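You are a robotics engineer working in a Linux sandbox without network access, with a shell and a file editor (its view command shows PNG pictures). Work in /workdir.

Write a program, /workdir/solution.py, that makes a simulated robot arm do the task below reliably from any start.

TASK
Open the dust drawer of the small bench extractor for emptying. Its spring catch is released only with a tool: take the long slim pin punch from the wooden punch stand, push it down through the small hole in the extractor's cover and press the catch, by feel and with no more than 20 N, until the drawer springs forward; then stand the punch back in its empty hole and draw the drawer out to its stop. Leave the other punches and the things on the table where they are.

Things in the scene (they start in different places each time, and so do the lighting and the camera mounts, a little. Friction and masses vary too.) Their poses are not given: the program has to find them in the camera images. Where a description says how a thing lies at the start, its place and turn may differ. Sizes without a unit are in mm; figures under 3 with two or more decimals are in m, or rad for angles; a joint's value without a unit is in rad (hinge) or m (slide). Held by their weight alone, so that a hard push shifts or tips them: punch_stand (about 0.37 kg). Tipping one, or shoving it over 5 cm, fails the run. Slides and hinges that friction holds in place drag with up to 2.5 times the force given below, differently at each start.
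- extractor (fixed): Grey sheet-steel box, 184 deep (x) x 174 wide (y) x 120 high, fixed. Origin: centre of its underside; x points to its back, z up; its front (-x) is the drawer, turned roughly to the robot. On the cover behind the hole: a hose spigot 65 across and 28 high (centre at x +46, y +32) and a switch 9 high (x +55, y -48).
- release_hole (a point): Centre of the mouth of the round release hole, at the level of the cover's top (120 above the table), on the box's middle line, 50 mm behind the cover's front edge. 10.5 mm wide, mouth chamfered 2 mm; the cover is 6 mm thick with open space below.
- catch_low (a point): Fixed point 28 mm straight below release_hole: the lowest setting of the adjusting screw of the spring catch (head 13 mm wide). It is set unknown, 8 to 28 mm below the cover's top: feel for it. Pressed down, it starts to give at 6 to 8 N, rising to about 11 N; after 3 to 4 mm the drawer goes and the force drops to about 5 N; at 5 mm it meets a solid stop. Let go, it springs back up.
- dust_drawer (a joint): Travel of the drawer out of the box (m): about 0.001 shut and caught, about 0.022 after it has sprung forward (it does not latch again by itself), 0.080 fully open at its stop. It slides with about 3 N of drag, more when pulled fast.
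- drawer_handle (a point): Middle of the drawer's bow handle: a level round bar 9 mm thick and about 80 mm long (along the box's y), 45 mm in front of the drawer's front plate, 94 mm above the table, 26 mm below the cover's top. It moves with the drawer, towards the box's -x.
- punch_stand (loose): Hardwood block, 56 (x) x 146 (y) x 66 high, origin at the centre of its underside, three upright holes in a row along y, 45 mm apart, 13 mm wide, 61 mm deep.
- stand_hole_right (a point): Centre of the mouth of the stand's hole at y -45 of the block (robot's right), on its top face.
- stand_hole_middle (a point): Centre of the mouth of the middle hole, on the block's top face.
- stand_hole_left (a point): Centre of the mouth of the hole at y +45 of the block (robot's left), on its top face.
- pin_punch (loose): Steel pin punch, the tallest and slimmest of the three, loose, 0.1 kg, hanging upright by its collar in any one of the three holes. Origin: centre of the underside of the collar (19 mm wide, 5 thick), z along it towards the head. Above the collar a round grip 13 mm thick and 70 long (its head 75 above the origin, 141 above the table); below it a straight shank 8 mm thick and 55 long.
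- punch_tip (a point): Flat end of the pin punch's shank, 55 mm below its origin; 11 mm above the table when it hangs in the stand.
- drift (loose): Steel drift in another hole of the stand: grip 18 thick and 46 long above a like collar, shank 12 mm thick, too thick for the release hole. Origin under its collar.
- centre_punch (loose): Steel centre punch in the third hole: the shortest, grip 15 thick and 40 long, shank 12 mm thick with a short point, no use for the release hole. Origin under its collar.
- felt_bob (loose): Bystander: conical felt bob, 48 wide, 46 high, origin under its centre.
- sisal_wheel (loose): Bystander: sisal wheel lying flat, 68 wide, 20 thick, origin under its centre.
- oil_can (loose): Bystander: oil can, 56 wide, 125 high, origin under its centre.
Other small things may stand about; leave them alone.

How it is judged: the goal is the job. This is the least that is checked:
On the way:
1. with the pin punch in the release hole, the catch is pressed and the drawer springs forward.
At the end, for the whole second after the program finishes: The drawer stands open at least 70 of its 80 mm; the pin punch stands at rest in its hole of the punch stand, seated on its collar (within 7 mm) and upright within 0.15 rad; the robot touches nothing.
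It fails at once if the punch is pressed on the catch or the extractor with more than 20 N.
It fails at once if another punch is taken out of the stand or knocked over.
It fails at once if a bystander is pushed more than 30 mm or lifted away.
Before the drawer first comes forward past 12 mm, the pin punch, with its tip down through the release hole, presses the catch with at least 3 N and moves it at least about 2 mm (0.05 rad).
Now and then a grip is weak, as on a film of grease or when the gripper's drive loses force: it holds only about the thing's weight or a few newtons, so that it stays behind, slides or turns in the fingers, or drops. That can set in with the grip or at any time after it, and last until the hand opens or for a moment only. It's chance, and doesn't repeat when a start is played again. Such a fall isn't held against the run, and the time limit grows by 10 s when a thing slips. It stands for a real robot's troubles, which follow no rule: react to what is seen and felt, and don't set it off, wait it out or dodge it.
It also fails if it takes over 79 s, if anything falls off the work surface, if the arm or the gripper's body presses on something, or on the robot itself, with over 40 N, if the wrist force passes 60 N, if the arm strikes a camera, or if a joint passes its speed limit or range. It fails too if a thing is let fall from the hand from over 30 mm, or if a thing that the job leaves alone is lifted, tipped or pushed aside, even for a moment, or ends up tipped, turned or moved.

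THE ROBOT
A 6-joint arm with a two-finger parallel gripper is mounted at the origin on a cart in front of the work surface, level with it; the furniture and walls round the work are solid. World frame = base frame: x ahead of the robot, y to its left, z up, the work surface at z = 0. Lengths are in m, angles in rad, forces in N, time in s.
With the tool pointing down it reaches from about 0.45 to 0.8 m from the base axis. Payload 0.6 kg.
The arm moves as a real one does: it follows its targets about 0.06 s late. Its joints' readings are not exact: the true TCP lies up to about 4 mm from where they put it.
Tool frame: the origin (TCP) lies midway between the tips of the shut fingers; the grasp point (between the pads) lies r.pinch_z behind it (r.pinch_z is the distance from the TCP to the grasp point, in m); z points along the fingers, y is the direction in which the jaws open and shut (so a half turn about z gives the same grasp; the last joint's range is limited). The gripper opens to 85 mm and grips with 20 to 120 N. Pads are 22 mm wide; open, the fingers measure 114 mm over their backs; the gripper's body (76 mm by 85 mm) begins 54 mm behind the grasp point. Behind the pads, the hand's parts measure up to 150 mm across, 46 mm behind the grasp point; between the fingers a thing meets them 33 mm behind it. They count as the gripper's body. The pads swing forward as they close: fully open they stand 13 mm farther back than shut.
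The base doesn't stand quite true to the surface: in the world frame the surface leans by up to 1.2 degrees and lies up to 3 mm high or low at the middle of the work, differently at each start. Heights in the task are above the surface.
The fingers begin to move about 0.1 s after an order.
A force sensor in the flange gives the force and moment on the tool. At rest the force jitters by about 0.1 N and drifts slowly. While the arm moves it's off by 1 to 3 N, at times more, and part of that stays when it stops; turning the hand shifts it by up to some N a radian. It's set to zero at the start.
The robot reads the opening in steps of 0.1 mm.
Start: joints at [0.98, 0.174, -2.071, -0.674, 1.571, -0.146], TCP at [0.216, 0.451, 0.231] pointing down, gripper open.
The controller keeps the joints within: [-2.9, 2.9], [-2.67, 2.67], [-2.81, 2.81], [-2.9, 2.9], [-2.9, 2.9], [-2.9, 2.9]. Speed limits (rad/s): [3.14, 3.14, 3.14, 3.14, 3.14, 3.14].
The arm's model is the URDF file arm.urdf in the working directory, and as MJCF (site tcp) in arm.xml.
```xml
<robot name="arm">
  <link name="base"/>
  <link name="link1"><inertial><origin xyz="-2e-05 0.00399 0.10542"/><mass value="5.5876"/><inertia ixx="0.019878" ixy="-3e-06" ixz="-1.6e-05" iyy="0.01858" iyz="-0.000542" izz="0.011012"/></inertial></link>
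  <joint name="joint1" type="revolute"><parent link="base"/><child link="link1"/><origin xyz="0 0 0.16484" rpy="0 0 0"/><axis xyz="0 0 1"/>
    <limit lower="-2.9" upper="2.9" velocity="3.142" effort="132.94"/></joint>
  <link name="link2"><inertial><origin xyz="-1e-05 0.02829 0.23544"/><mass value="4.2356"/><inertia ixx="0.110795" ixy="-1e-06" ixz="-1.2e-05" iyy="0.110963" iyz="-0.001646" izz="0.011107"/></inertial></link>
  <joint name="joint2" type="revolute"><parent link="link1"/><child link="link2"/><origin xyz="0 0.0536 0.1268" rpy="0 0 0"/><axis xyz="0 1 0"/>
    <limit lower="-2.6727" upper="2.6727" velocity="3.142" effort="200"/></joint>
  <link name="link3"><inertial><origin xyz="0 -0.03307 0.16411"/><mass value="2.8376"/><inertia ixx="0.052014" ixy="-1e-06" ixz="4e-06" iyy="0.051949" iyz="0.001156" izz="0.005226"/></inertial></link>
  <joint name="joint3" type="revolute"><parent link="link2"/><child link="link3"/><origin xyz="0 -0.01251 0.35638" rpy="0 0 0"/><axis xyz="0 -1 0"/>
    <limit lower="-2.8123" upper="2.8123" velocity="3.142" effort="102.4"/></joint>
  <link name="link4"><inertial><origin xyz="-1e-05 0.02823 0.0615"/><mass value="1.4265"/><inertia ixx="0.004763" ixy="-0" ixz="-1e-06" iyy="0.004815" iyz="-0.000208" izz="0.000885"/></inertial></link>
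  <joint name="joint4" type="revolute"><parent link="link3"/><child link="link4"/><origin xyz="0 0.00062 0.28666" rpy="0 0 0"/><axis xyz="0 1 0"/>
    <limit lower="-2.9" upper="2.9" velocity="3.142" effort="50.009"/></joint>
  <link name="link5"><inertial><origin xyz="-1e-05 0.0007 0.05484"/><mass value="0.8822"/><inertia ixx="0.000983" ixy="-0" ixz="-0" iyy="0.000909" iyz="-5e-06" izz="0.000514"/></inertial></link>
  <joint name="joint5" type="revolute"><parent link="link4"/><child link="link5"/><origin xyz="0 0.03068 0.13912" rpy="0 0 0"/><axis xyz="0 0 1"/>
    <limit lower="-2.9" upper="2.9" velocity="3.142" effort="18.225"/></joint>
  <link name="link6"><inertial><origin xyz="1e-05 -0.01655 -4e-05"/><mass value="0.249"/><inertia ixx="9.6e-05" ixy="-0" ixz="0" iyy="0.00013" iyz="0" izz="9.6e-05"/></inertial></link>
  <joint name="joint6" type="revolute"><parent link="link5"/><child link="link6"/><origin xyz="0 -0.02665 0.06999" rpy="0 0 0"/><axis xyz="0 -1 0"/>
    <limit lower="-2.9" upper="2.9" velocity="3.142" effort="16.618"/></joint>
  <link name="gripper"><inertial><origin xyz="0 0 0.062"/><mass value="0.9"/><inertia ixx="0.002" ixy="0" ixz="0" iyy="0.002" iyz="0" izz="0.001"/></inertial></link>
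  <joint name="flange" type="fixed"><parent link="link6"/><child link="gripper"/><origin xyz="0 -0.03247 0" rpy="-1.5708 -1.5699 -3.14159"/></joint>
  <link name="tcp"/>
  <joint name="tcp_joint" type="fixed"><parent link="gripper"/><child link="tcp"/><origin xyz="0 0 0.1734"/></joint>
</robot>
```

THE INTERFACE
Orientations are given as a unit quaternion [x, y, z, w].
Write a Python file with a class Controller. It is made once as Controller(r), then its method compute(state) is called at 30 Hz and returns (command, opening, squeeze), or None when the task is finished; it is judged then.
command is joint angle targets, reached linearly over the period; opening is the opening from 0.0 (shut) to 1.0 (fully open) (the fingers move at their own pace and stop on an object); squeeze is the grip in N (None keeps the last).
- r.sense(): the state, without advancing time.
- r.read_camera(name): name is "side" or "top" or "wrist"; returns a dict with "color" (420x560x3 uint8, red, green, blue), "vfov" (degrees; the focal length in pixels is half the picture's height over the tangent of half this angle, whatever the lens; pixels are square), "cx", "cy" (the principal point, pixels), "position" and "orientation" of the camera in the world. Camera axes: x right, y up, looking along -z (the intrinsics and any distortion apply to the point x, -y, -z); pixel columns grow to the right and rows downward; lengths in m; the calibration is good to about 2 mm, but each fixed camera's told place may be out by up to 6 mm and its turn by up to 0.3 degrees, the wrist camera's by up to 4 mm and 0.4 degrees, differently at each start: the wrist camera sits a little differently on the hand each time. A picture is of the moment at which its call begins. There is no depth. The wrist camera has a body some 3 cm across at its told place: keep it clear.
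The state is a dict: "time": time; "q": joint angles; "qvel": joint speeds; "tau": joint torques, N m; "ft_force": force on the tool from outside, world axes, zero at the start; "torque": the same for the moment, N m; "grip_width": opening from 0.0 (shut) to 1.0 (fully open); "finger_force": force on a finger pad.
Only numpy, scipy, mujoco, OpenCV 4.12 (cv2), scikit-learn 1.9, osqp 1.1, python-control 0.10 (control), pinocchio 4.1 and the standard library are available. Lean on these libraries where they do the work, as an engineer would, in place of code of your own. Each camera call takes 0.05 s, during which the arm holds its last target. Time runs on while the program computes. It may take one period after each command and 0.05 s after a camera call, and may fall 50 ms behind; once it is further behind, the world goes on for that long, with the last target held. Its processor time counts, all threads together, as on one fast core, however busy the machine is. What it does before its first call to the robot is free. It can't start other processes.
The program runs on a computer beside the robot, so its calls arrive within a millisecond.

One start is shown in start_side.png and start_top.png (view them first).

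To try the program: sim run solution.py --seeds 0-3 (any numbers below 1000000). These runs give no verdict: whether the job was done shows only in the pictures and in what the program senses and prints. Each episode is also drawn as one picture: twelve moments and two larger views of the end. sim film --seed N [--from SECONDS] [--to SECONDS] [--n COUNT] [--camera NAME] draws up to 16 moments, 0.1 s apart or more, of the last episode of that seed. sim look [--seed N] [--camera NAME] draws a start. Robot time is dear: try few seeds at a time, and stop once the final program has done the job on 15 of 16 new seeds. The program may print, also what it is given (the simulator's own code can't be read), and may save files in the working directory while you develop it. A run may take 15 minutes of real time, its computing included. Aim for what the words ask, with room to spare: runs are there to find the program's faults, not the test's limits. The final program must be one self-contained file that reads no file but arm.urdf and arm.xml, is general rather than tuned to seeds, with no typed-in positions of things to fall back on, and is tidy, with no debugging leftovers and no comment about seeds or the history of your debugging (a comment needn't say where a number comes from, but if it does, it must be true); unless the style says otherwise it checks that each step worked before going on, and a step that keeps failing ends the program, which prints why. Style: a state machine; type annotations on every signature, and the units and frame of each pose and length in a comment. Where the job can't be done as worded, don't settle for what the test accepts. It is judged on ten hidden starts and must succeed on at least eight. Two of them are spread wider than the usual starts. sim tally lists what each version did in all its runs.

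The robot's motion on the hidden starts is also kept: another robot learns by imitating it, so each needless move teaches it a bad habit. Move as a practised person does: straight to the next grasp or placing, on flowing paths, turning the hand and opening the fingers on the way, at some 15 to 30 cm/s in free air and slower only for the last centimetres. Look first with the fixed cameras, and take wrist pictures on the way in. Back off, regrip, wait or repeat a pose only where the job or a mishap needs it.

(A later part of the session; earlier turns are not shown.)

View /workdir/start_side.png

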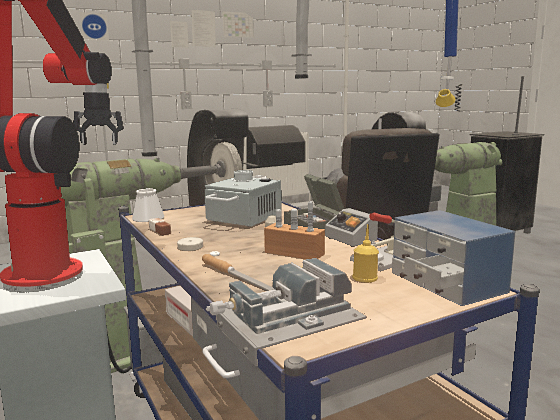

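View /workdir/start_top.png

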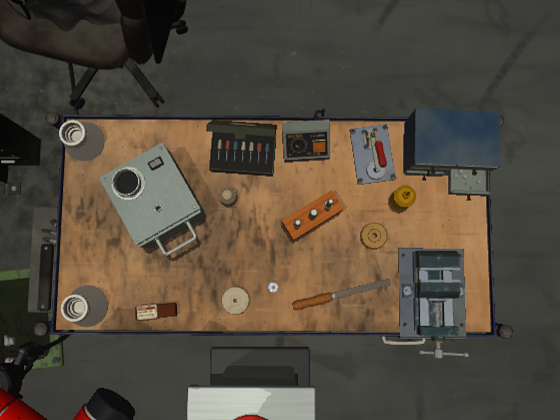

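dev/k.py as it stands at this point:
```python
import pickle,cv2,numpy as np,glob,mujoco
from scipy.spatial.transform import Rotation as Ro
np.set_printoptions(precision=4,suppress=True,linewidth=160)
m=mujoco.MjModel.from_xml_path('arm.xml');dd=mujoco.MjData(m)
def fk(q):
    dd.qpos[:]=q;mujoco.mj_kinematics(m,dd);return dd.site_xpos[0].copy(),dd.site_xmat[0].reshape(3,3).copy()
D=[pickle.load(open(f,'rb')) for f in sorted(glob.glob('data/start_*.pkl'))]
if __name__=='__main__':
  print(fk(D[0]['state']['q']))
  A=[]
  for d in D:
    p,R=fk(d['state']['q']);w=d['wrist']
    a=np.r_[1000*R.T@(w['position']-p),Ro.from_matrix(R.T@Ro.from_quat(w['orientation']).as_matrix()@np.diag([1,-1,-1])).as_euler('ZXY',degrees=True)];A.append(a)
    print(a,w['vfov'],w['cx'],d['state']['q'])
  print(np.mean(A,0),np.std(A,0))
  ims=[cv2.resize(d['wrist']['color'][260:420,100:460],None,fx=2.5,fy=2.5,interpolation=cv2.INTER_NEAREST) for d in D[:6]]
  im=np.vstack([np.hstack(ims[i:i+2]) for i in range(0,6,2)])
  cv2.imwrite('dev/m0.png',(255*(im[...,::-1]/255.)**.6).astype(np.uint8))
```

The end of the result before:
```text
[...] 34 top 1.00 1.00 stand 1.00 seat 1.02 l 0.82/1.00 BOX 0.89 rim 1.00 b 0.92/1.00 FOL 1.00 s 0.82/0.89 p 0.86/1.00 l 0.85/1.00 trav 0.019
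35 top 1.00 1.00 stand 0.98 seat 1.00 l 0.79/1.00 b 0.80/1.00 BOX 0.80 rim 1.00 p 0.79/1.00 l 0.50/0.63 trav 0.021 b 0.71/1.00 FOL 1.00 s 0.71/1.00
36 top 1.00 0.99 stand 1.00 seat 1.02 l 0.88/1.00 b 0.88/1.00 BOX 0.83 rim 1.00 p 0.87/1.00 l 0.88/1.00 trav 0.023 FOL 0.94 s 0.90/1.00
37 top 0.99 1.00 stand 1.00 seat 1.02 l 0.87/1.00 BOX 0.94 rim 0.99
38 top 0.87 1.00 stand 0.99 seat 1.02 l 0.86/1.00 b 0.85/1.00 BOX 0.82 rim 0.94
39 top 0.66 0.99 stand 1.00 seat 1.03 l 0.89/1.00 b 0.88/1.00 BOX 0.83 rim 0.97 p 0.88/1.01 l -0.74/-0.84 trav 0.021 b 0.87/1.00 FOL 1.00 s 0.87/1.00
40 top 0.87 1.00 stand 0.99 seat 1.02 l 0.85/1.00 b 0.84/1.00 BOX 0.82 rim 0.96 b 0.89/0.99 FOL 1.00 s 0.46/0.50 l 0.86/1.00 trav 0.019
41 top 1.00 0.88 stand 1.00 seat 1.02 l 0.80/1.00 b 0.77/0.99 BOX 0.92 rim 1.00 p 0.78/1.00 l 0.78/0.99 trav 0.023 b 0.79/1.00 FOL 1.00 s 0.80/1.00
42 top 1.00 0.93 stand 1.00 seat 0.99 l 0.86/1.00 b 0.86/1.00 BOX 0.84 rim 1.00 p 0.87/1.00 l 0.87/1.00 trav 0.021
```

```bash
cd /workdir && (cat dev/wrap.py; sed -n '/^_eg=/,$p' dev/flip.py) > dev/flip2.py; sim run dev/flip2.py --seeds 41 | grep -v "drawn\|printed"; sim run solution.py --seeds 100-107
```

```text
seed 41: ran (23.55 s)
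  peaks (forces smoothed over 0.04 s; joint_speed as a share of its limit): {'wrist_N': 16.68, 'joint_speed': 0.31}
    data/run_043.pkl
    flip wrist 0.9481314737471036 -2.19342107215645
    [0.0] APPROACH [3.5] GRIP [4.7] LIFT [5.7] CARRY [8.2] PRESS [11.4] LIFT [12.0] CARRY_BACK [14.6] STOW [16.8] REACH [19.1] PULL Done: the punch is stowed and the drawer is 80 mm open.
    [22.2] DONE 
1 run
seed 100: ran (19.91 s, 0.06 s of it while the program computed)
  peaks (forces smoothed over 0.04 s; joint_speed as a share of its limit): {'wrist_N': 13.46, 'joint_speed': 0.41}
  printed:
    Done: the punch is stowed and the drawer is 81 mm open.
seed 101: ran (22.05 s, 0.07 s of it while the program computed)
  peaks (forces smoothed over 0.04 s; joint_speed as a share of its limit): {'wrist_N': 16.96, 'joint_speed': 0.4}
  printed:
    Done: the punch is stowed and the drawer is 80 mm open.
seed 102: ran (22.24 s, 0.06 s of it while the program computed)
  peaks (forces smoothed over 0.04 s; joint_speed as a share of its limit): {'wrist_N': 12.9, 'joint_speed': 0.39}
  printed:
    Done: the punch is stowed and the drawer is 80 mm open.
seed 103: ran (22.91 s, 0.06 s of it while the program computed)
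  peaks (forces smoothed over 0.04 s; joint_speed as a share of its limit): {'wrist_N': 16.95, 'joint_speed': 0.37}
  printed:
    Done: the punch is stowed and the drawer is 80 mm open.
seed 104: ran (22.8 s, 0.05 s of it while the program computed)
  peaks (forces smoothed over 0.04 s; joint_speed as a share of its limit): {'wrist_N': 16.71, 'joint_speed': 0.37}
  printed:
    Done: the punch is stowed and the drawer is 80 mm open.
seed 105: ran (23.42 s)
  peaks (forces smoothed over 0.04 s; joint_speed as a share of its limit): {'wrist_N': 11.48, 'joint_speed': 0.35}
  printed:
    Done: the punch is stowed and the drawer is 80 mm open.
seed 106: ran (21.6 s, 0.05 s of it while the program computed)
  peaks (forces smoothed over 0.04 s; joint_speed as a share of its limit): {'wrist_N': 17.85, 'joint_speed': 0.3}
  printed:
    Done: the punch is stowed and the drawer is 80 mm open.
seed 107: ran (23.36 s, 0.07 s of it while the program computed)
  peaks (forces smoothed over 0.04 s; joint_speed as a share of its limit): {'wrist_N': 18.93, 'joint_speed': 0.32}
  printed:
    Done: the punch is stowed and the drawer is 81 mm open.
seed 100 drawn, picture: /workdir/pics/film_89_100.png
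seed 101 drawn, picture: /workdir/pics/film_89_101.png
seed 102 drawn, picture: /workdir/pics/film_89_102.png
seed 103 drawn, picture: /workdir/pics/film_89_103.png
seed 104 drawn, picture: /workdir/pics/film_89_104.png
seed 105 drawn, picture: /workdir/pics/film_89_105.png
seed 106 drawn, picture: /workdir/pics/film_89_106.png
seed 107 drawn, picture: /workdir/pics/film_89_107.png
8 run
```

```bash
cd /workdir && sim run solution.py --seeds 108-115
```

View /workdir/pics/film_89_107.png

```text
seed 108: ran (23.94 s, 0.06 s of it while the program computed)
  peaks (forces smoothed over 0.04 s; joint_speed as a share of its limit): {'wrist_N': 17.32, 'joint_speed': 0.34}
  printed:
    Done: the punch is stowed and the drawer is 80 mm open.
seed 109: ran (22.9 s, 0.05 s of it while the program computed)
  peaks (forces smoothed over 0.04 s; joint_speed as a share of its limit): {'wrist_N': 13.42, 'joint_speed': 0.39}
  printed:
    Done: the punch is stowed and the drawer is 80 mm open.
seed 110: ran (21.74 s, 0.06 s of it while the program computed)
  peaks (forces smoothed over 0.04 s; joint_speed as a share of its limit): {'wrist_N': 17.32, 'joint_speed': 0.32}
  printed:
    Done: the punch is stowed and the drawer is 80 mm open.
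seed 111: ran (21.93 s, 0.05 s of it while the program computed)
  peaks (forces smoothed over 0.04 s; joint_speed as a share of its limit): {'wrist_N': 18.89, 'joint_speed': 0.3}
  printed:
    Done: the punch is stowed and the drawer is 80 mm open.
seed 112: ran (21.65 s)
  peaks (forces smoothed over 0.04 s; joint_speed as a share of its limit): {'wrist_N': 10.63, 'joint_speed': 0.29}
  printed:
    Done: the punch is stowed and the drawer is 80 mm open.
seed 113: ran (23.58 s)
  peaks (forces smoothed over 0.04 s; joint_speed as a share of its limit): {'wrist_N': 15.09, 'joint_speed': 0.29}
  printed:
    Done: the punch is stowed and the drawer is 81 mm open.
seed 114: ran (22.13 s, 0.05 s of it while the program computed)
  peaks (forces smoothed over 0.04 s; joint_speed as a share of its limit): {'wrist_N': 17.0, 'joint_speed': 0.4}
  printed:
    Done: the punch is stowed and the drawer is 80 mm open.
seed 115: ran (22.8 s, 0.05 s of it while the program computed)
  peaks (forces smoothed over 0.04 s; joint_speed as a share of its limit): {'wrist_N': 16.24, 'joint_speed': 0.35}
  printed:
    Done: the punch is stowed and the drawer is 81 mm open.
seed 108 drawn, picture: /workdir/pics/film_97_108.png
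seed 109 drawn, picture: /workdir/pics/film_97_109.png
seed 110 drawn, picture: /workdir/pics/film_97_110.png
seed 111 drawn, picture: /workdir/pics/film_97_111.png
seed 112 drawn, picture: /workdir/pics/film_97_112.png
seed 113 drawn, picture: /workdir/pics/film_97_113.png
seed 114 drawn, picture: /workdir/pics/film_97_114.png
seed 115 drawn, picture: /workdir/pics/film_97_115.png
8 run
```

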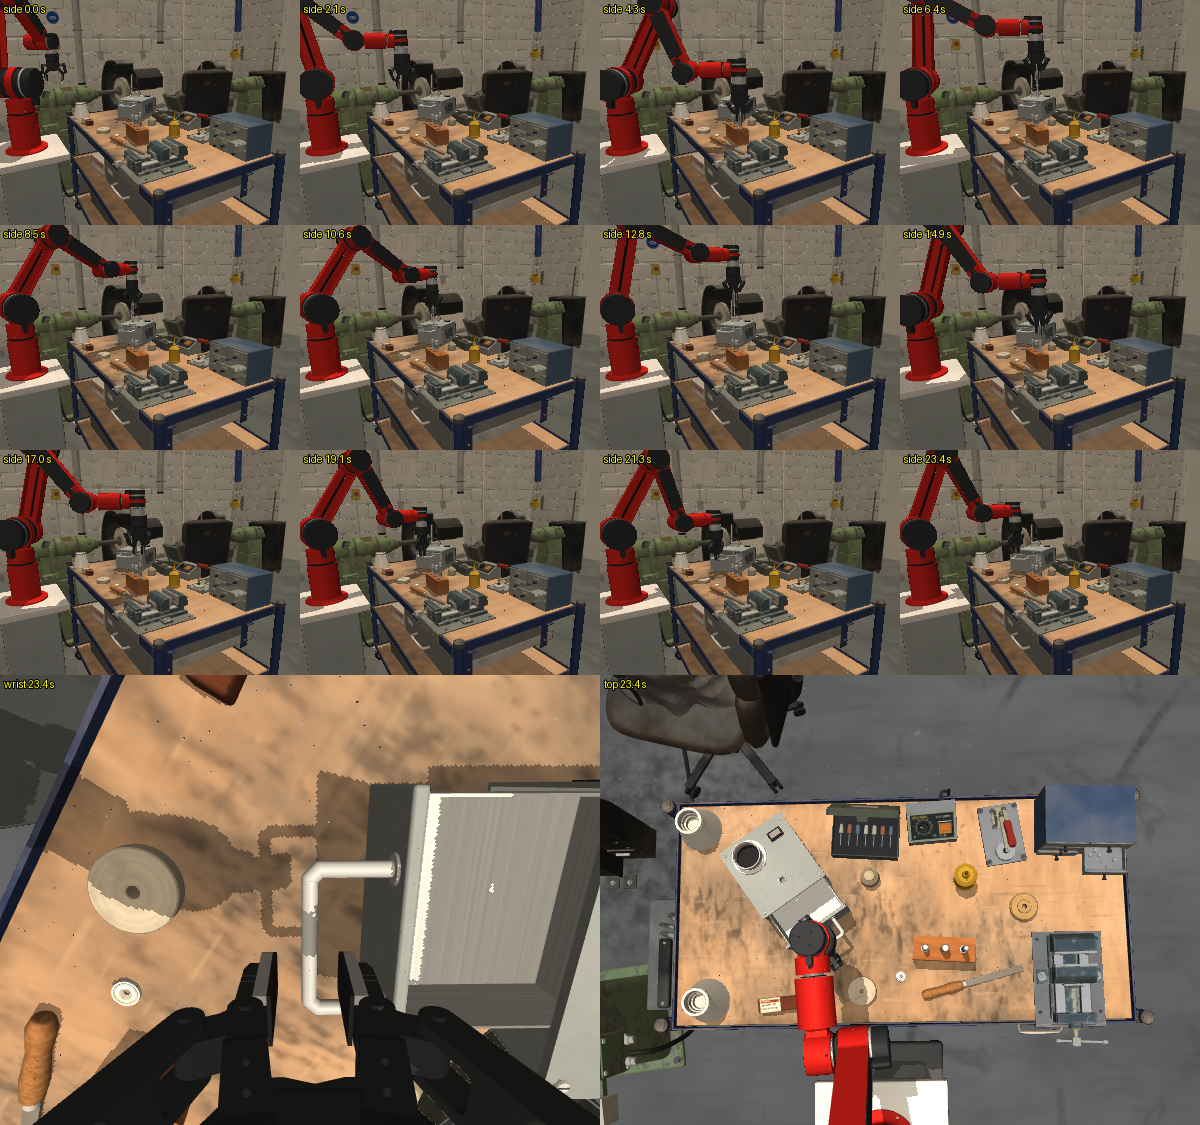

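```bash
cd /workdir && python - <<'E'
import cv2,glob,numpy as np
ims=[]
for s in range(100,116):
    im=cv2.imread(glob.glob(f'pics/film_*_{s}.png')[0])[780:1060,680:1120];im=cv2.resize(im,None,fx=1.2,fy=1.2);cv2.putText(im,str(s),(4,20),0,.7,(0,255,0),2);ims.append(im)
cv2.imwrite('dev/m0.png',np.vstack([np.hstack(ims[i:i+4]) for i in range(0,16,4)]))
E
sim tally | tail -25; cat src/a_vision.py src/b_arm.py src/c_task.py | cmp - solution.py && echo same
```

View /workdir/dev/m0.png

```text
versions 1-21: 68 runs
version 22, dev/fault_27.py: 1 runs, on seeds 27; peak wrist force 3 N, highest fall 148 mm, largest shift of a thing to be left alone 0 mm
version 23, dev/fault_28.py: 1 runs, on seeds 28; peak wrist force 10 N, highest fall 106 mm, largest shift of a thing to be left alone 0 mm
version 24, dev/fault_27.py: 1 runs, on seeds 27; peak wrist force 22 N, highest fall 148 mm, largest shift of a thing to be left alone 1 mm
version 25, dev/fault_5.py: 1 runs, on seeds 5; peak wrist force 18 N, highest fall 0 mm, largest shift of a thing to be left alone 0 mm
version 26, dev/fault_29.py: 1 runs, on seeds 29; peak wrist force 13 N, highest fall 146 mm, largest shift of a thing to be left alone 0 mm
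version 27, dev/fault_30.py: 1 runs, on seeds 30; peak wrist force 3 N, highest fall 118 mm, largest shift of a thing to be left alone 8 mm
version 28, dev/fault_31.py: 1 runs, on seeds 31; peak wrist force 3 N, highest fall 125 mm, largest shift of a thing to be left alone 0 mm
version 29, dev/fault_6.py: 1 runs, on seeds 6; peak wrist force 13 N, highest fall 0 mm, largest shift of a thing to be left alone 0 mm
version 30, dev/fault_31.py: 1 runs, on seeds 31; peak wrist force 22 N, highest fall 125 mm, largest shift of a thing to be left alone 0 mm
version 31, dev/flip.py: 3 runs, on seeds 40-41; peak wrist force 15 N, highest fall 0 mm, largest shift of a thing to be left alone 0 mm
version 32, dev/flip2.py: 1 runs, on seeds 41; peak wrist force 17 N, highest fall 0 mm, largest shift of a thing to be left alone 0 mm
version 33, solution.py as it stands: 16 runs, on seeds 100-115; peak wrist force 19 N, highest fall 0 mm, largest shift of a thing to be left alone 0 mm
same
```

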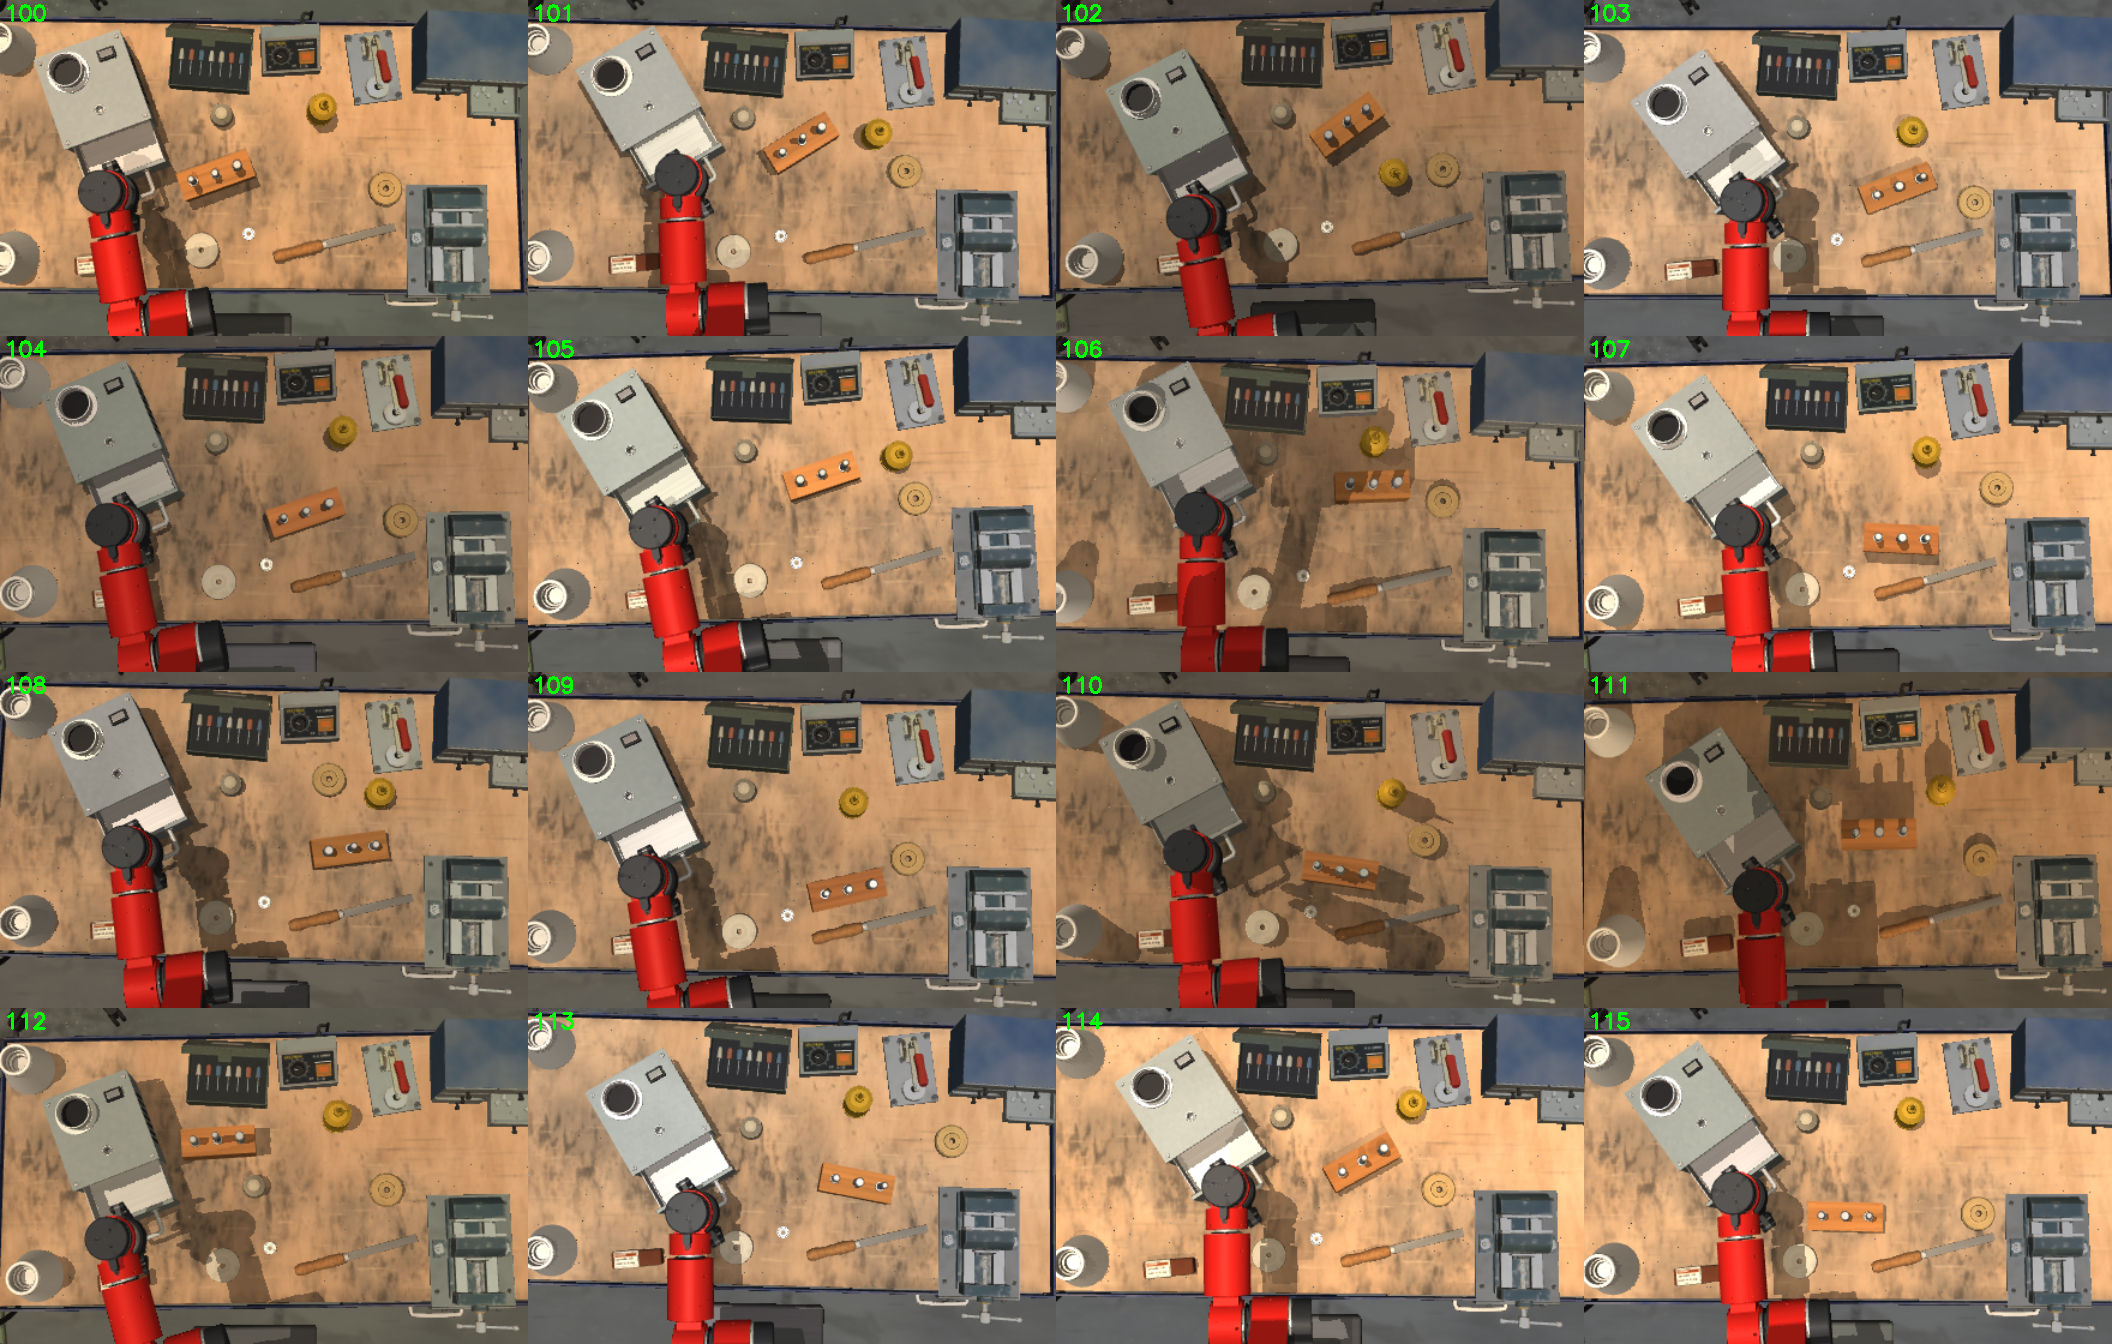

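```bash
cd /workdir && sim tally --help 2>&1 | head; sim tally | head -3
```

```text
usage: sim tally [-h] [program]

positional arguments:
  program

options:
  -h, --help  show this help message and exit
versions 1-21: 68 runs
version 22, dev/fault_27.py: 1 runs, on seeds 27; peak wrist force 3 N, highest fall 148 mm, largest shift of a thing to be left alone 0 mm
version 23, dev/fault_28.py: 1 runs, on seeds 28; peak wrist force 10 N, highest fall 106 mm, largest shift of a thing to be left alone 0 mm
```

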